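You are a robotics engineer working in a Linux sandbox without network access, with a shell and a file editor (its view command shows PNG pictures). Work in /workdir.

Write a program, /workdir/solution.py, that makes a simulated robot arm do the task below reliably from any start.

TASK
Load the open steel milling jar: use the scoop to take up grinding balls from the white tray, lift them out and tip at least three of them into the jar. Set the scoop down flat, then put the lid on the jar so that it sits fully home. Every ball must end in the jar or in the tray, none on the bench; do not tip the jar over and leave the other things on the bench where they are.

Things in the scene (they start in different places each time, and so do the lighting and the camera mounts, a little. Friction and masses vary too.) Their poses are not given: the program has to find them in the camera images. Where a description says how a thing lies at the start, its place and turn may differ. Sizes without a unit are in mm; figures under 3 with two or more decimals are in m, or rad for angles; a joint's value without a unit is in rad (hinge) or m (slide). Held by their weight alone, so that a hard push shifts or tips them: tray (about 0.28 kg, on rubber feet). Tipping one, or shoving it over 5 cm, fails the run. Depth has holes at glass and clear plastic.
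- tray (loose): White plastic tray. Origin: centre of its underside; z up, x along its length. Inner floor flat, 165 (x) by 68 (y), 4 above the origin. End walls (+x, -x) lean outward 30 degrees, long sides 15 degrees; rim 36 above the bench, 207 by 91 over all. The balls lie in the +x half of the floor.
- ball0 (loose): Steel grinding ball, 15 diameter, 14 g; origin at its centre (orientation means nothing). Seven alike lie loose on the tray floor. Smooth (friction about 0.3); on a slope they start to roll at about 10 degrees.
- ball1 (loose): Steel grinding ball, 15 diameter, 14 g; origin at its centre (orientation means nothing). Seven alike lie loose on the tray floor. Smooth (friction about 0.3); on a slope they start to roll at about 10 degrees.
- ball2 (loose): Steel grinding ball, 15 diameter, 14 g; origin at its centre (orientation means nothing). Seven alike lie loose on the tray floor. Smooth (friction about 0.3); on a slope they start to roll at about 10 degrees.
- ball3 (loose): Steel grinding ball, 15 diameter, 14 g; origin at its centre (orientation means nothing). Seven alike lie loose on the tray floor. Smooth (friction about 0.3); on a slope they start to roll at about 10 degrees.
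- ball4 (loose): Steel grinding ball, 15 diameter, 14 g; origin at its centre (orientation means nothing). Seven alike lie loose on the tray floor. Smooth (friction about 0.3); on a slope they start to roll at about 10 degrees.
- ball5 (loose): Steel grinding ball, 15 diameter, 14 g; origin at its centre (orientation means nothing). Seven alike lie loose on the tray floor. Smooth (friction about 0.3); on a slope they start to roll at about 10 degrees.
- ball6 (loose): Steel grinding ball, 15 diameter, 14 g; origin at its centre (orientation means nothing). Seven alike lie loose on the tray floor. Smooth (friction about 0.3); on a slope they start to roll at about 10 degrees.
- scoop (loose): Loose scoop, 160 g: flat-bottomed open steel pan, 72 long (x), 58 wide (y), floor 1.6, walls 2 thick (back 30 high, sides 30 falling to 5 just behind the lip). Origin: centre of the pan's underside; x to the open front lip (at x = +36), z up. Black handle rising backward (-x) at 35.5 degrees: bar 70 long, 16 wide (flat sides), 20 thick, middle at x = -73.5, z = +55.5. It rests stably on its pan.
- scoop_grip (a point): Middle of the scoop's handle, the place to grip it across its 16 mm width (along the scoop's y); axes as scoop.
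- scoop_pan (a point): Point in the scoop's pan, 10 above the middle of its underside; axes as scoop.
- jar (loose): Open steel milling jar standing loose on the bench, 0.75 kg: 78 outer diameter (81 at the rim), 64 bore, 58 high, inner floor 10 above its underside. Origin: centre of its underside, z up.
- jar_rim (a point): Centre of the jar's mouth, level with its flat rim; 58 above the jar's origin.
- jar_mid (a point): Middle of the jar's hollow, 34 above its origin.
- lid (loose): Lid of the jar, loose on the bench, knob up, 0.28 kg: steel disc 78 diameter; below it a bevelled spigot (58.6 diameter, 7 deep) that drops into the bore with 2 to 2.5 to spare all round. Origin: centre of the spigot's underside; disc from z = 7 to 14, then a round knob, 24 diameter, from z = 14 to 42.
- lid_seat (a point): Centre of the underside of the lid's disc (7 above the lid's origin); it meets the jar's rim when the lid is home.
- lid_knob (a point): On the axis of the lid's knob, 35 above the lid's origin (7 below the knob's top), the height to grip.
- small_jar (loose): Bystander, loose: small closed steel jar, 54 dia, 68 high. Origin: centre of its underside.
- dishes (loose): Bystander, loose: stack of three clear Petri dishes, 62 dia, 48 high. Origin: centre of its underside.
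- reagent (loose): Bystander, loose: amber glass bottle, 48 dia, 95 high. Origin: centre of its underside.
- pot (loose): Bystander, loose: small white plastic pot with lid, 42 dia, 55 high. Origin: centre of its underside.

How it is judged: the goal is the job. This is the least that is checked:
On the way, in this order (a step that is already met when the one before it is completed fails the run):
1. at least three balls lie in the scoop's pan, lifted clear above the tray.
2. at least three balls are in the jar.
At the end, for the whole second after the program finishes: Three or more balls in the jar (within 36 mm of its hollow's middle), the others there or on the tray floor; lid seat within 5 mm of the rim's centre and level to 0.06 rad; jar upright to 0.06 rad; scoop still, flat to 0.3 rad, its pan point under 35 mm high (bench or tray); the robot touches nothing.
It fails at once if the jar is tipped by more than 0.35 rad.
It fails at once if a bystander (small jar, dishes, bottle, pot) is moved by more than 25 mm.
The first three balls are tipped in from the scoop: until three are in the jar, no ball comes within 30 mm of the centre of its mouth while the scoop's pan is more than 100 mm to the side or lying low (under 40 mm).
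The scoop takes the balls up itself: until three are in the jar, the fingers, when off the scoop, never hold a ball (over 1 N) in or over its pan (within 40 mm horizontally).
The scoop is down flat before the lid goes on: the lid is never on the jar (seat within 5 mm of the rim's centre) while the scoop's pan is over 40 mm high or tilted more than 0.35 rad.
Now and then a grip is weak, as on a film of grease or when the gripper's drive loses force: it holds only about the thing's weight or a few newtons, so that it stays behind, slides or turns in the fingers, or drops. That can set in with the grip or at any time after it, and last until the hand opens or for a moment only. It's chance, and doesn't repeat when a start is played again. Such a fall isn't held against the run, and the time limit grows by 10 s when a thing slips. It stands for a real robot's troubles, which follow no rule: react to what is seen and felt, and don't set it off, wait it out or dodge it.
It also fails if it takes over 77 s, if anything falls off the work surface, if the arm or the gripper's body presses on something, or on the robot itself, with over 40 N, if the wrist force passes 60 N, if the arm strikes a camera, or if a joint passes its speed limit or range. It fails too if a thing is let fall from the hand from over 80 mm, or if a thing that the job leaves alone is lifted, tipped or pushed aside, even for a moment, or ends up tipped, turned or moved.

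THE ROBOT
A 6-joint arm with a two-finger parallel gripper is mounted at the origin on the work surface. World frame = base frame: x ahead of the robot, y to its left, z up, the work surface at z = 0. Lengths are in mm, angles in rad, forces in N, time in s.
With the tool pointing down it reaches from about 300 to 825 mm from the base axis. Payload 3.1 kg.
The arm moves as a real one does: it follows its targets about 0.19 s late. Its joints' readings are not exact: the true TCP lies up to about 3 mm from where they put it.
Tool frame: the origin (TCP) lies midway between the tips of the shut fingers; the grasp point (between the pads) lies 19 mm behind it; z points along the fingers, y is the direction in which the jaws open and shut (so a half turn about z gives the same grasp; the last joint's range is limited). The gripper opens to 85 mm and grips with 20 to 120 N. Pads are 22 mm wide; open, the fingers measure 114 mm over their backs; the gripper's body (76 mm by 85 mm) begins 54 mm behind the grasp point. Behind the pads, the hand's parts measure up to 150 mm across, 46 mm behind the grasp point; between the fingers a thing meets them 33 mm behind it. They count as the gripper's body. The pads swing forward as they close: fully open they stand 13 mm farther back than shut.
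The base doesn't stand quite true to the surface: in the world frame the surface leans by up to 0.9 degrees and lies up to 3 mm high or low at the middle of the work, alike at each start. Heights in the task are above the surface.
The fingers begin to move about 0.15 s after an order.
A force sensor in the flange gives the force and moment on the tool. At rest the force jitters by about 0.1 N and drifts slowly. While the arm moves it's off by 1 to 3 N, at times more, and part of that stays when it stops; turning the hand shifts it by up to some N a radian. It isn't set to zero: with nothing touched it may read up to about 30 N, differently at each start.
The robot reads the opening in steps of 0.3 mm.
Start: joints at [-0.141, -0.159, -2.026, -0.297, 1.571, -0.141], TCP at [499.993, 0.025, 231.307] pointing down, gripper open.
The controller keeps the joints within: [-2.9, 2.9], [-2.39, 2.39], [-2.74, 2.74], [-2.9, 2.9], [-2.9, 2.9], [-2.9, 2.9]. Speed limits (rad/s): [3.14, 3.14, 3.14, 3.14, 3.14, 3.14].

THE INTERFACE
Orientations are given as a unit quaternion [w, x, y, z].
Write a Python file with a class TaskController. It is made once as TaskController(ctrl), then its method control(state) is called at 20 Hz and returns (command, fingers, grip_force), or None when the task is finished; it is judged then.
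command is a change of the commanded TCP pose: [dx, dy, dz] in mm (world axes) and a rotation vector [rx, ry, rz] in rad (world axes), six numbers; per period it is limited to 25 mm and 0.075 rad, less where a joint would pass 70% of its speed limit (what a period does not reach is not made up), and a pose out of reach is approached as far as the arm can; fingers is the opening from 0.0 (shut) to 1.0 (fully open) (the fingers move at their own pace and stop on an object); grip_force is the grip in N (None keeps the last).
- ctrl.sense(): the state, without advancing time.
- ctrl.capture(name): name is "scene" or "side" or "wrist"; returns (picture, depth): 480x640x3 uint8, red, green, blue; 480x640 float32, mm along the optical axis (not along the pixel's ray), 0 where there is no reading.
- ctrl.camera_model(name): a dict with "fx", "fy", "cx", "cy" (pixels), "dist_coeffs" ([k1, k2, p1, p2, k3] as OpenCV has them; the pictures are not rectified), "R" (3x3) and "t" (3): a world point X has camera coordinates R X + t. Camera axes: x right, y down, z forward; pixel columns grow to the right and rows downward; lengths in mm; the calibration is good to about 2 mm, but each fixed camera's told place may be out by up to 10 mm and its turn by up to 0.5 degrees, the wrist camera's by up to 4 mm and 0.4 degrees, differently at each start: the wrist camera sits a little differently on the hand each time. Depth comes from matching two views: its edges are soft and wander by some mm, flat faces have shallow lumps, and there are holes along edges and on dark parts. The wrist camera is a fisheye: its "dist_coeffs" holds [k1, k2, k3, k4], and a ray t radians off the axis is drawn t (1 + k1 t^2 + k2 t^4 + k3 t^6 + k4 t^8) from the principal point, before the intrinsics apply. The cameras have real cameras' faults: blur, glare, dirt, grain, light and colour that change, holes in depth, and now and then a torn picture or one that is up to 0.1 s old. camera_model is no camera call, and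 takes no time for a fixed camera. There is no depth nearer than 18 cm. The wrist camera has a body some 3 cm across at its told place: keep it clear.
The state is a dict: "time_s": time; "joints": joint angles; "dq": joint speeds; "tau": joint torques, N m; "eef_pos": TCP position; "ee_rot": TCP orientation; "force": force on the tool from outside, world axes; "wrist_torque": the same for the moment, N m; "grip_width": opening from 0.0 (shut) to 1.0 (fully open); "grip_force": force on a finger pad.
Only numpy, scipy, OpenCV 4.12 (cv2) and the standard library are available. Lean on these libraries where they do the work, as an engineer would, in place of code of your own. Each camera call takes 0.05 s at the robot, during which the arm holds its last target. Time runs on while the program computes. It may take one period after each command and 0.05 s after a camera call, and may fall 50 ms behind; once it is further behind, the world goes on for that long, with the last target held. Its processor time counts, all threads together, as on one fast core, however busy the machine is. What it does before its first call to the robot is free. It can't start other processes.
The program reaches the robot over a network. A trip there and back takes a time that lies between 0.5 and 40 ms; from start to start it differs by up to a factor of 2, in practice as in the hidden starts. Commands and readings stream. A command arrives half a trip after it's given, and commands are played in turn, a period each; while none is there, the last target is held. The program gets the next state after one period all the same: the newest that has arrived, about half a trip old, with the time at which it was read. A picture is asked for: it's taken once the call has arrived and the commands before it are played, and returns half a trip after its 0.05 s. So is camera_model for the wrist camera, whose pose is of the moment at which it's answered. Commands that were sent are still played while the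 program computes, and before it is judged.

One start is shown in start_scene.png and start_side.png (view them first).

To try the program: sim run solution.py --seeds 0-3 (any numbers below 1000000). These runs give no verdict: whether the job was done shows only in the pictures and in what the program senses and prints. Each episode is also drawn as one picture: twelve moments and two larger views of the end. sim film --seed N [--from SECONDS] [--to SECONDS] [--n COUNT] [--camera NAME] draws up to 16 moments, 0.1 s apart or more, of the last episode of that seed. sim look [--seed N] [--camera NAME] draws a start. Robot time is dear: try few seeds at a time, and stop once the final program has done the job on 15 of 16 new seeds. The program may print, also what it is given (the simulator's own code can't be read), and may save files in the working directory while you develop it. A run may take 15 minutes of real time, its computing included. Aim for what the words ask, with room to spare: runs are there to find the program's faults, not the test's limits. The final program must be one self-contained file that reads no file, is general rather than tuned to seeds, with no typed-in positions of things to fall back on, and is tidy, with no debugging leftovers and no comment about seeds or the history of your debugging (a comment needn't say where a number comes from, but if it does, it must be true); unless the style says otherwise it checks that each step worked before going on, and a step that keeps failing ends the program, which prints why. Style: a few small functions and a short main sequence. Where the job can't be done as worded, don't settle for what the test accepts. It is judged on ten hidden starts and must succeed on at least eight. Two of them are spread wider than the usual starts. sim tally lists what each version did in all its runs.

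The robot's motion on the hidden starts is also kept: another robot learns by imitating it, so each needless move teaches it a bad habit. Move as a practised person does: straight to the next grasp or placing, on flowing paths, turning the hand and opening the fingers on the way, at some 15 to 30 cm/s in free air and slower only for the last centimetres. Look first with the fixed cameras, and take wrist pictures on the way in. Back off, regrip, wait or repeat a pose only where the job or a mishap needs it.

View /workdir/start_scene.png

View /workdir/start_side.png

```bash
cd /workdir; ls -la; sim --help; sim run --help; sim film --help; sim look --help; nproc; python3 -c "import numpy,scipy,cv2;print(numpy.__version__,scipy.__version__,cv2.__version__)"; pip list 2>/dev/null
```

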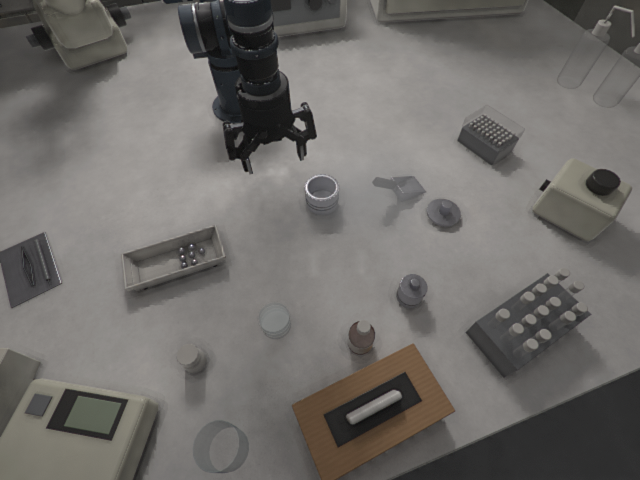

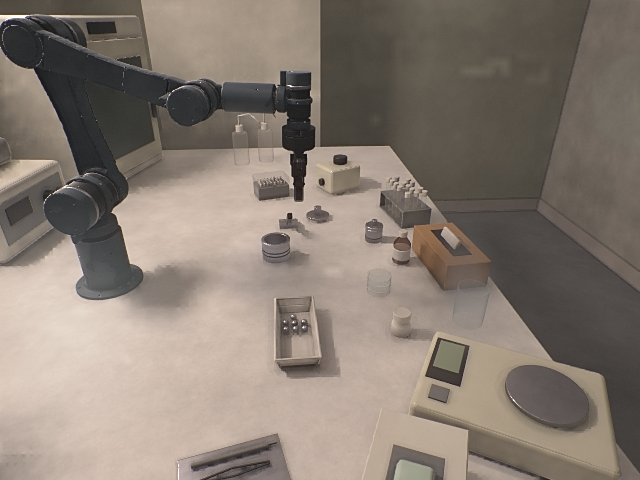

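```text
total 716
drwxr-xr-x  3 agent agent   4096 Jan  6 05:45 .
drwxr-xr-x 23 root  root    4096 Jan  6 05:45 ..
drwxr-xr-x  2 agent agent   4096 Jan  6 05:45 pics
-rw-r--r--  1 agent agent 351575 Jan  1  1970 start_scene.png
-rw-r--r--  1 agent agent 365509 Jan  1  1970 start_side.png
usage: sim [-h] {run,look,film,tally} ...

positional arguments:
  {run,look,film,tally}

options:
  -h, --help            show this help message and exit
usage: sim run [-h] [--seeds SEEDS] [--film] program

positional arguments:
  program

options:
  -h, --help     show this help message and exit
  --seeds SEEDS
  --film
usage: sim film [-h] [--seed SEED] [--from START] [--to STOP] [--n N]
                [--camera CAMERA]

options:
  -h, --help       show this help message and exit
  --seed SEED
  --from START
  --to STOP
  --n N
  --camera CAMERA
usage: sim look [-h] [--seed SEED] [--camera CAMERA]

options:
  -h, --help       show this help message and exit
  --seed SEED
  --camera CAMERA
4
2.3.5 1.16.1 4.12.0
```

```bash
cd /workdir; mkdir -p dev data; cat > dev/grab.py <<'E'
import numpy as np, pickle, time, os
class TaskController:
    def __init__(s, ctrl):
        s.c=ctrl
    def control(s, st):
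        d={'st':st}
        for n in ('scene','side','wrist'):
            d[n]=[s.c.capture(n) for _ in range(3)]
            d[n+'_m']=s.c.camera_model(n)
        k=len([f for f in os.listdir('/workdir/data') if f.startswith('g')])
        pickle.dump(d,open('/workdir/data/g%d_%d.pkl'%(k,os.getpid()),'wb'))
        print(st); print(d['scene_m'],d['side_m'],d['wrist_m'])
        return None
E
sim run dev/grab.py --seeds 0-7; ls data pics
```

```text
seed 0: ran (1.77 s)
  peaks (forces smoothed over 0.04 s; joint_speed as a share of its limit): {'wrist_N': 0.04, 'joint_speed': 0.0}
  printed:
    {'time_s': 0.0, 'joints': array([-0.14328037, -0.15849336, -2.03289509, -0.28927948,  1.572443  ,
           -0.14100553]), 'dq': array([ 0.00224771, -0.00127697, -0.0016638 , -0.00034805, -0.0008589 ,
            0.00023422]), 'tau': array([ 1.06976462e-01, -2.35802445e+01,  1.82089282e+01, -4.42165961e+00,
            7.65199281e-03,  2.46738535e-03]), 'eef_pos': array([ 4.96055662e+02, -1.60882215e-01,  2.26047103e+02]), 'ee_rot': array([-0.00182974,  0.99997335, -0.00114329, -0.00697403]), 'force': array([  3.84604116,   7.10266287, -11.87849706]), 'wrist_torque': array([ 0.13083363, -0.10735929, -0.02132224]), 'grip_force': 0.0, 'grip_width': 1.0014754098360654}
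    {'fx': 367.67999999999995, 'fy': 367.67999999999995, 'cx': 319.5, 'cy': 239.5, 'dist_coeffs': array([0., 0., 0., 0., 0.]), 'R': array([[ 0.29365983,  0.95590864, -0.00160224],
           [ 0.8171067 , -0.25188835, -0.51854498],
           [-0.49608522,  0.15096663, -0.85504885]]), 't': array([-202.18204044, -410.18076536, 1098.69651899])} {'fx': 432.1133333333333, 'fy': 431.56666666666666, 'cx': 324.15333333333336, 'cy': 239.78666666666666, 'dist_coeffs': array([-0.0562 ,  0.06441,  0.0006 ,  0.00081, -0.02084]), 'R': array([[ 0.99574889, -0.09205863,  0.00305958],
           [-0.040957  , -0.47227342, -0.88050005],
           [ 0.08250259,  0.87663164, -0.47403617]]), 't': array([-562.95086004,   91.85282784, 1096.36208763])} {'fx': 237.05, 'fy': 237.6, 'cx': 319.5, 'cy': 239.5, 'dist_coeffs': array([0.3497, 0.0012, 0.    , 0.    ]), 'R': array([[-0.00312705, -0.99999128, -0.00276824],
           [-0.9508097 ,  0.00211574,  0.30976835],
           [-0.3097598 ,  0.00360073, -0.95080803]]), 't': array([  2.91392482, 431.25599911, 528.19635648])}
seed 1: ran (1.76 s)
  peaks (forces smoothed over 0.04 s; joint_speed as a share of its limit): {'wrist_N': 0.04, 'joint_speed': 0.0}
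  printed:
    {'time_s': 0.0, 'joints': array([-0.14327784, -0.15849104, -2.03289862, -0.289282  ,  1.57244371,
           -0.14099884]), 'dq': array([ 0.00131701, -0.00062089, -0.00146529,  0.00015608,  0.00173095,
            0.00140855]), 'tau': array([ 1.08316875e-01, -2.35883500e+01,  1.82119875e+01, -4.42074165e+00,
            1.44824376e-02,  5.75102985e-03]), 'eef_pos': array([ 4.96055059e+02, -1.59372106e-01,  2.26044558e+02]), 'ee_rot': array([-0.0018303 ,  0.99997334, -0.00114537, -0.00697563]), 'force': array([ 0.97774233, -6.97753416, -3.06859886]), 'wrist_torque': array([-0.01826519,  0.04647615, -0.10389579]), 'grip_force': 0.0, 'grip_width': 1.0014754098360654}
    {'fx': 367.67999999999995, 'fy': 367.67999999999995, 'cx': 319.5, 'cy': 239.5, 'dist_coeffs': array([0., 0., 0., 0., 0.]), 'R': array([[ 3.55715125e-01,  9.34593998e-01,  8.98779281e-04],
           [ 7.82476057e-01, -2.97291468e-01, -5.47127958e-01],
           [-5.11075307e-01,  1.95324963e-01, -8.37048499e-01]]), 't': array([-246.25631498, -392.89109409, 1074.10633454])} {'fx': 432.1133333333333, 'fy': 431.56666666666666, 'cx': 324.15333333333336, 'cy': 239.78666666666666, 'dist_coeffs': array([-0.0562 ,  0.06441,  0.0006 ,  0.00081, -0.02084]), 'R': array([[ 0.99350816, -0.11021583, -0.02817808],
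           [-0.07829087, -0.48272415, -0.87226598],
           [ 0.08253528,  0.86880945, -0.48821928]]), 't': array([-558.44290484,  114.10907467, 1092.37930555])} {'fx': 237.05, 'fy': 237.6, 'cx': 319.5, 'cy': 239.5, 'dist_coeffs': array([0.3497, 0.0012, 0.    , 0.    ]), 'R': array([[-0.00313151, -0.99999127, -0.00276652],
           [-0.95080994,  0.00212051,  0.3097676 ],
           [-0.30975903,  0.00360048, -0.95080828]]), 't': array([  2.90916971, 431.25681511, 528.19352346])}
seed 2: ran (1.76 s)
  peaks (forces smoothed over 0.04 s; joint_speed as a share of its limit): {'wrist_N': 0.04, 'joint_speed': 0.0}
  printed:
    {'time_s': 0.0, 'joints': array([-0.14327443, -0.15849095, -2.03289699, -0.28927971,  1.57244096,
           -0.14099681]), 'dq': array([ 0.00114918, -0.00146119,  0.00053985,  0.00069768,  0.00107881,
           -0.0007554 ]), 'tau': array([ 1.06998667e-01, -2.35937986e+01,  1.82086867e+01, -4.42178283e+00,
            8.21286396e-03, -4.45761205e-03]), 'eef_pos': array([ 4.96054987e+02, -1.58318722e-01,  2.26044934e+02]), 'ee_rot': array([-0.00182897,  0.99997334, -0.00114468, -0.0069762 ]), 'force': array([ -0.29014615,  -2.48921152, -10.24872263]), 'wrist_torque': array([ 0.1764411 , -0.01682798, -0.00021035]), 'grip_force': 0.0, 'grip_width': 1.0014754098360654}
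    {'fx': 367.67999999999995, 'fy': 367.67999999999995, 'cx': 319.5, 'cy': 239.5, 'dist_coeffs': array([0., 0., 0., 0., 0.]), 'R': array([[ 0.26649345,  0.96372612, -0.0146018 ],
           [ 0.82003911, -0.23466931, -0.52198293],
           [-0.50647517,  0.12713098, -0.85283094]]), 't': array([-180.59555008, -431.2564354 , 1097.34186515])} {'fx': 432.1133333333333, 'fy': 431.56666666666666, 'cx': 324.15333333333336, 'cy': 239.78666666666666, 'dist_coeffs': array([-0.0562 ,  0.06441,  0.0006 ,  0.00081, -0.02084]), 'R': array([[ 0.99442679, -0.1047319 ,  0.01210713],
           [-0.04267101, -0.50482738, -0.86216501],
           [ 0.09640819,  0.85684336, -0.50648289]]), 't': array([-575.54823119,   92.4198472 , 1091.63925331])} {'fx': 237.05, 'fy': 237.6, 'cx': 319.5, 'cy': 239.5, 'dist_coeffs': array([0.3497, 0.0012, 0.    , 0.    ]), 'R': array([[-0.00313151, -0.99999127, -0.00276652],
           [-0.95080994,  0.00212051,  0.3097676 ],
           [-0.30975903,  0.00360048, -0.95080828]]), 't': array([  2.90340115, 431.26263893, 528.19212639])}
seed 3: ran (1.76 s)
  peaks (forces smoothed over 0.04 s; joint_speed as a share of its limit): {'wrist_N': 0.04, 'joint_speed': 0.0}
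  printed:
    {'time_s': 0.0, 'joints': array([-0.14327689, -0.15849141, -2.03289952, -0.28928   ,  1.57244712,
           -0.14100017]), 'dq': array([ 9.27533659e-04, -1.85691967e-04, -1.68720999e-04,  9.65590450e-04,
           -2.56443070e-06, -4.39342904e-04]), 'tau': array([ 1.01825220e-01, -2.36029527e+01,  1.82072941e+01, -4.41484815e+00,
            1.11296997e-02, -8.91511366e-04]), 'eef_pos': array([ 4.96054406e+02, -1.58005635e-01,  2.26043843e+02]), 'ee_rot': array([-0.00183216,  0.99997333, -0.00114424, -0.00697664]), 'force': array([3.4152353, 0.1294378, 0.5985828]), 'wrist_torque': array([-0.00317292, -0.0482946 ,  0.00987572]), 'grip_force': 0.0, 'grip_width': 1.0014754098360654}
    {'fx': 367.67999999999995, 'fy': 367.67999999999995, 'cx': 319.5, 'cy': 239.5, 'dist_coeffs': array([0., 0., 0., 0., 0.]), 'R': array([[ 0.29419138,  0.95566399, -0.01256039],
           [ 0.81249974, -0.25699693, -0.52325592],
           [-0.50328482,  0.14373206, -0.85208303]]), 't': array([-195.3536069 , -427.91836367, 1098.63548151])} {'fx': 432.1133333333333, 'fy': 431.56666666666666, 'cx': 324.15333333333336, 'cy': 239.78666666666666, 'dist_coeffs': array([-0.0562 ,  0.06441,  0.0006 ,  0.00081, -0.02084]), 'R': array([[ 0.99469146, -0.10253781,  0.00865441],
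           [-0.04190268, -0.48042569, -0.87603386],
           [ 0.0939844 ,  0.87102075, -0.48217194]]), 't': array([-552.73402053,   96.30871299, 1069.36311164])} {'fx': 237.05, 'fy': 237.6, 'cx': 319.5, 'cy': 239.5, 'dist_coeffs': array([0.3497, 0.0012, 0.    , 0.    ]), 'R': array([[-0.00313151, -0.99999127, -0.00276652],
           [-0.95080994,  0.00212051,  0.3097676 ],
           [-0.30975903,  0.00360048, -0.95080828]]), 't': array([  2.91024031, 431.25758895, 528.19481304])}
seed 4: ran (1.76 s)
  peaks (forces smoothed over 0.04 s; joint_speed as a share of its limit): {'wrist_N': 0.04, 'joint_speed': 0.0}
  printed:
    {'time_s': 0.0, 'joints': array([-0.14327724, -0.15849093, -2.03289771, -0.28927797,  1.57244424,
           -0.14100034]), 'dq': array([ 0.00142761, -0.00053944, -0.00069882, -0.00038866, -0.00035787,
            0.00055437]), 'tau': array([ 1.05920691e-01, -2.35985945e+01,  1.82072664e+01, -4.41933161e+00,
            2.68495111e-03, -3.38757806e-03]), 'eef_pos': array([ 4.96054447e+02, -1.58863970e-01,  2.26044181e+02]), 'ee_rot': array([-0.00183079,  0.99997333, -0.00114432, -0.00697719]), 'force': array([-8.66211725, -0.85472149, -2.54529785]), 'wrist_torque': array([-0.00852939,  0.2353121 , -0.04221485]), 'grip_force': 0.0, 'grip_width': 1.0014754098360654}
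    {'fx': 367.67999999999995, 'fy': 367.67999999999995, 'cx': 319.5, 'cy': 239.5, 'dist_coeffs': array([0., 0., 0., 0., 0.]), 'R': array([[ 0.29069367,  0.95671488, -0.01392197],
           [ 0.79409661, -0.24934874, -0.55428853],
           [-0.53376751,  0.15007278, -0.83220815]]), 't': array([-212.9395902 , -377.8092223 , 1111.56531805])} {'fx': 432.1133333333333, 'fy': 431.56666666666666, 'cx': 324.15333333333336, 'cy': 239.78666666666666, 'dist_coeffs': array([-0.0562 ,  0.06441,  0.0006 ,  0.00081, -0.02084]), 'R': array([[ 0.99866408, -0.05154755, -0.00359207],
           [-0.02816457, -0.48473152, -0.87420942],
           [ 0.04332216,  0.87314272, -0.48553577]]), 't': array([-536.88278167,   89.25138901, 1144.76444649])} {'fx': 237.05, 'fy': 237.6, 'cx': 319.5, 'cy': 239.5, 'dist_coeffs': array([0.3497, 0.0012, 0.    , 0.    ]), 'R': array([[-0.00313151, -0.99999127, -0.00276652],
           [-0.95080994,  0.00212051,  0.3097676 ],
           [-0.30975903,  0.00360048, -0.95080828]]), 't': array([  2.90941584, 431.25539453, 528.19292311])}
seed 5: ran (1.76 s)
  peaks (forces smoothed over 0.04 s; joint_speed as a share of its limit): {'wrist_N': 0.04, 'joint_speed': 0.0}
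  printed:
    {'time_s': 0.0, 'joints': array([-0.1432767 , -0.15849362, -2.03289837, -0.28928386,  1.57244472,
           -0.14100352]), 'dq': array([ 0.00194041,  0.00056226, -0.00097216, -0.00098914,  0.00067811,
            0.00021306]), 'tau': array([ 1.06532099e-01, -2.36099233e+01,  1.82010753e+01, -4.41648264e+00,
            1.02595232e-03,  2.87263405e-03]), 'eef_pos': array([ 4.96055635e+02, -1.58651442e-01,  2.26046343e+02]), 'ee_rot': array([-0.00183048,  0.99997336, -0.00114246, -0.00697323]), 'force': array([ 1.50492165, -8.31034427, -1.6684609 ]), 'wrist_torque': array([-0.56721836, -0.13404705,  0.15073277]), 'grip_force': 0.0, 'grip_width': 1.0014754098360654}
    {'fx': 367.67999999999995, 'fy': 367.67999999999995, 'cx': 319.5, 'cy': 239.5, 'dist_coeffs': array([0., 0., 0., 0., 0.]), 'R': array([[ 3.05822874e-01,  9.52088296e-01,  4.95881259e-04],
           [ 8.13063335e-01, -2.60895222e-01, -5.20443749e-01],
           [-4.95379030e-01,  1.59566786e-01, -8.53895812e-01]]), 't': array([-208.60592832, -423.0956706 , 1090.01927209])} {'fx': 432.1133333333333, 'fy': 431.56666666666666, 'cx': 324.15333333333336, 'cy': 239.78666666666666, 'dist_coeffs': array([-0.0562 ,  0.06441,  0.0006 ,  0.00081, -0.02084]), 'R': array([[ 0.99328784, -0.11310944, -0.02419761],
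           [-0.07459928, -0.46655947, -0.88133831],
           [ 0.08839805,  0.87722775, -0.47186573]]), 't': array([-544.76226945,  137.10350913, 1096.10635799])} {'fx': 237.05, 'fy': 237.6, 'cx': 319.5, 'cy': 239.5, 'dist_coeffs': array([0.3497, 0.0012, 0.    , 0.    ]), 'R': array([[-0.00313151, -0.99999127, -0.00276652],
           [-0.95080994,  0.00212051,  0.3097676 ],
           [-0.30975903,  0.00360048, -0.95080828]]), 't': array([  2.90588686, 431.26238832, 528.19399289])}
seed 6: ran (1.76 s)
  peaks (forces smoothed over 0.04 s; joint_speed as a share of its limit): {'wrist_N': 0.04, 'joint_speed': 0.0}
  printed:
    {'time_s': 0.0, 'joints': array([-0.1432806 , -0.15849403, -2.03289846, -0.28928109,  1.57244012,
           -0.14099724]), 'dq': array([ 0.00084713,  0.00030222, -0.00021686, -0.00049493, -0.00016786,
            0.00065478]), 'tau': array([ 1.03998610e-01, -2.35992469e+01,  1.82082777e+01, -4.41353906e+00,
            1.41284876e-02,  2.75888589e-03]), 'eef_pos': array([ 4.96054807e+02, -1.61548104e-01,  2.26045929e+02]), 'ee_rot': array([-0.00182837,  0.99997335, -0.00114753, -0.00697477]), 'force': array([-3.58807374,  9.54372819,  1.0384619 ]), 'wrist_torque': array([ 0.2500817 ,  0.12455761, -0.31539397]), 'grip_force': 0.0, 'grip_width': 1.0014754098360654}
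    {'fx': 367.67999999999995, 'fy': 367.67999999999995, 'cx': 319.5, 'cy': 239.5, 'dist_coeffs': array([0., 0., 0., 0., 0.]), 'R': array([[ 0.33038455,  0.94383768, -0.00406088],
           [ 0.80263768, -0.28321693, -0.52493897],
           [-0.49660729,  0.17017231, -0.85113018]]), 't': array([-234.35759371, -401.30271273, 1092.67733852])} {'fx': 432.1133333333333, 'fy': 431.56666666666666, 'cx': 324.15333333333336, 'cy': 239.78666666666666, 'dist_coeffs': array([-0.0562 ,  0.06441,  0.0006 ,  0.00081, -0.02084]), 'R': array([[ 0.997292  , -0.06795778,  0.02811412],
           [-0.00722105, -0.470915  , -0.88214904],
           [ 0.07318825,  0.87955716, -0.47013049]]), 't': array([-554.13100881,   94.70702173, 1105.17383631])} {'fx': 237.05, 'fy': 237.6, 'cx': 319.5, 'cy': 239.5, 'dist_coeffs': array([0.3497, 0.0012, 0.    , 0.    ]), 'R': array([[-0.00313151, -0.99999127, -0.00276652],
           [-0.95080994,  0.00212051,  0.3097676 ],
           [-0.30975903,  0.00360048, -0.95080828]]), 't': array([  2.90971125, 431.2565171 , 528.19379008])}
seed 7: ran (1.76 s)
  peaks (forces smoothed over 0.04 s; joint_speed as a share of its limit): {'wrist_N': 0.04, 'joint_speed': 0.0}
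  printed:
    {'time_s': 0.0, 'joints': array([-0.14327967, -0.15849085, -2.032899  , -0.28928483,  1.57244426,
           -0.1410027 ]), 'dq': array([ 0.00103801, -0.0008073 , -0.0002449 ,  0.0003333 ,  0.00137929,
           -0.00054374]), 'tau': array([ 1.05760189e-01, -2.35922779e+01,  1.82032676e+01, -4.40764421e+00,
            3.47659240e-03, -8.60120023e-03]), 'eef_pos': array([ 4.96055609e+02, -1.60230749e-01,  2.26044839e+02]), 'ee_rot': array([-0.00183043,  0.99997335, -0.00114436, -0.00697447]), 'force': array([ 2.02386659, -6.68548049,  0.70586612]), 'wrist_torque': array([-0.14398672, -0.05522782, -0.08673415]), 'grip_force': 0.0, 'grip_width': 1.0014754098360654}
    {'fx': 367.67999999999995, 'fy': 367.67999999999995, 'cx': 319.5, 'cy': 239.5, 'dist_coeffs': array([0., 0., 0., 0., 0.]), 'R': array([[ 0.34144349,  0.93965443, -0.0215846 ],
           [ 0.79504735, -0.30099372, -0.52659518],
           [-0.50131432,  0.16264172, -0.84984211]]), 't': array([-219.00961999, -407.89070768, 1064.32039551])} {'fx': 432.1133333333333, 'fy': 431.56666666666666, 'cx': 324.15333333333336, 'cy': 239.78666666666666, 'dist_coeffs': array([-0.0562 ,  0.06441,  0.0006 ,  0.00081, -0.02084]), 'R': array([[ 0.99433948, -0.10234607, -0.02853574],
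           [-0.07485348, -0.48417443, -0.87176378],
           [ 0.07540532,  0.86896514, -0.4890947 ]]), 't': array([-533.52452791,  108.76585288, 1115.67425021])} {'fx': 237.05, 'fy': 237.6, 'cx': 319.5, 'cy': 239.5, 'dist_coeffs': array([0.3497, 0.0012, 0.    , 0.    ]), 'R': array([[-0.00313151, -0.99999127, -0.00276652],
           [-0.95080994,  0.00212051,  0.3097676 ],
           [-0.30975903,  0.00360048, -0.95080828]]), 't': array([  2.90686715, 431.253833  , 528.18999214])}
8 run
data:
g0_873.pkl
g1_874.pkl
g2_875.pkl
g3_876.pkl
g4_2821.pkl
g5_2818.pkl
g6_2824.pkl
g7_2827.pkl

pics:
```

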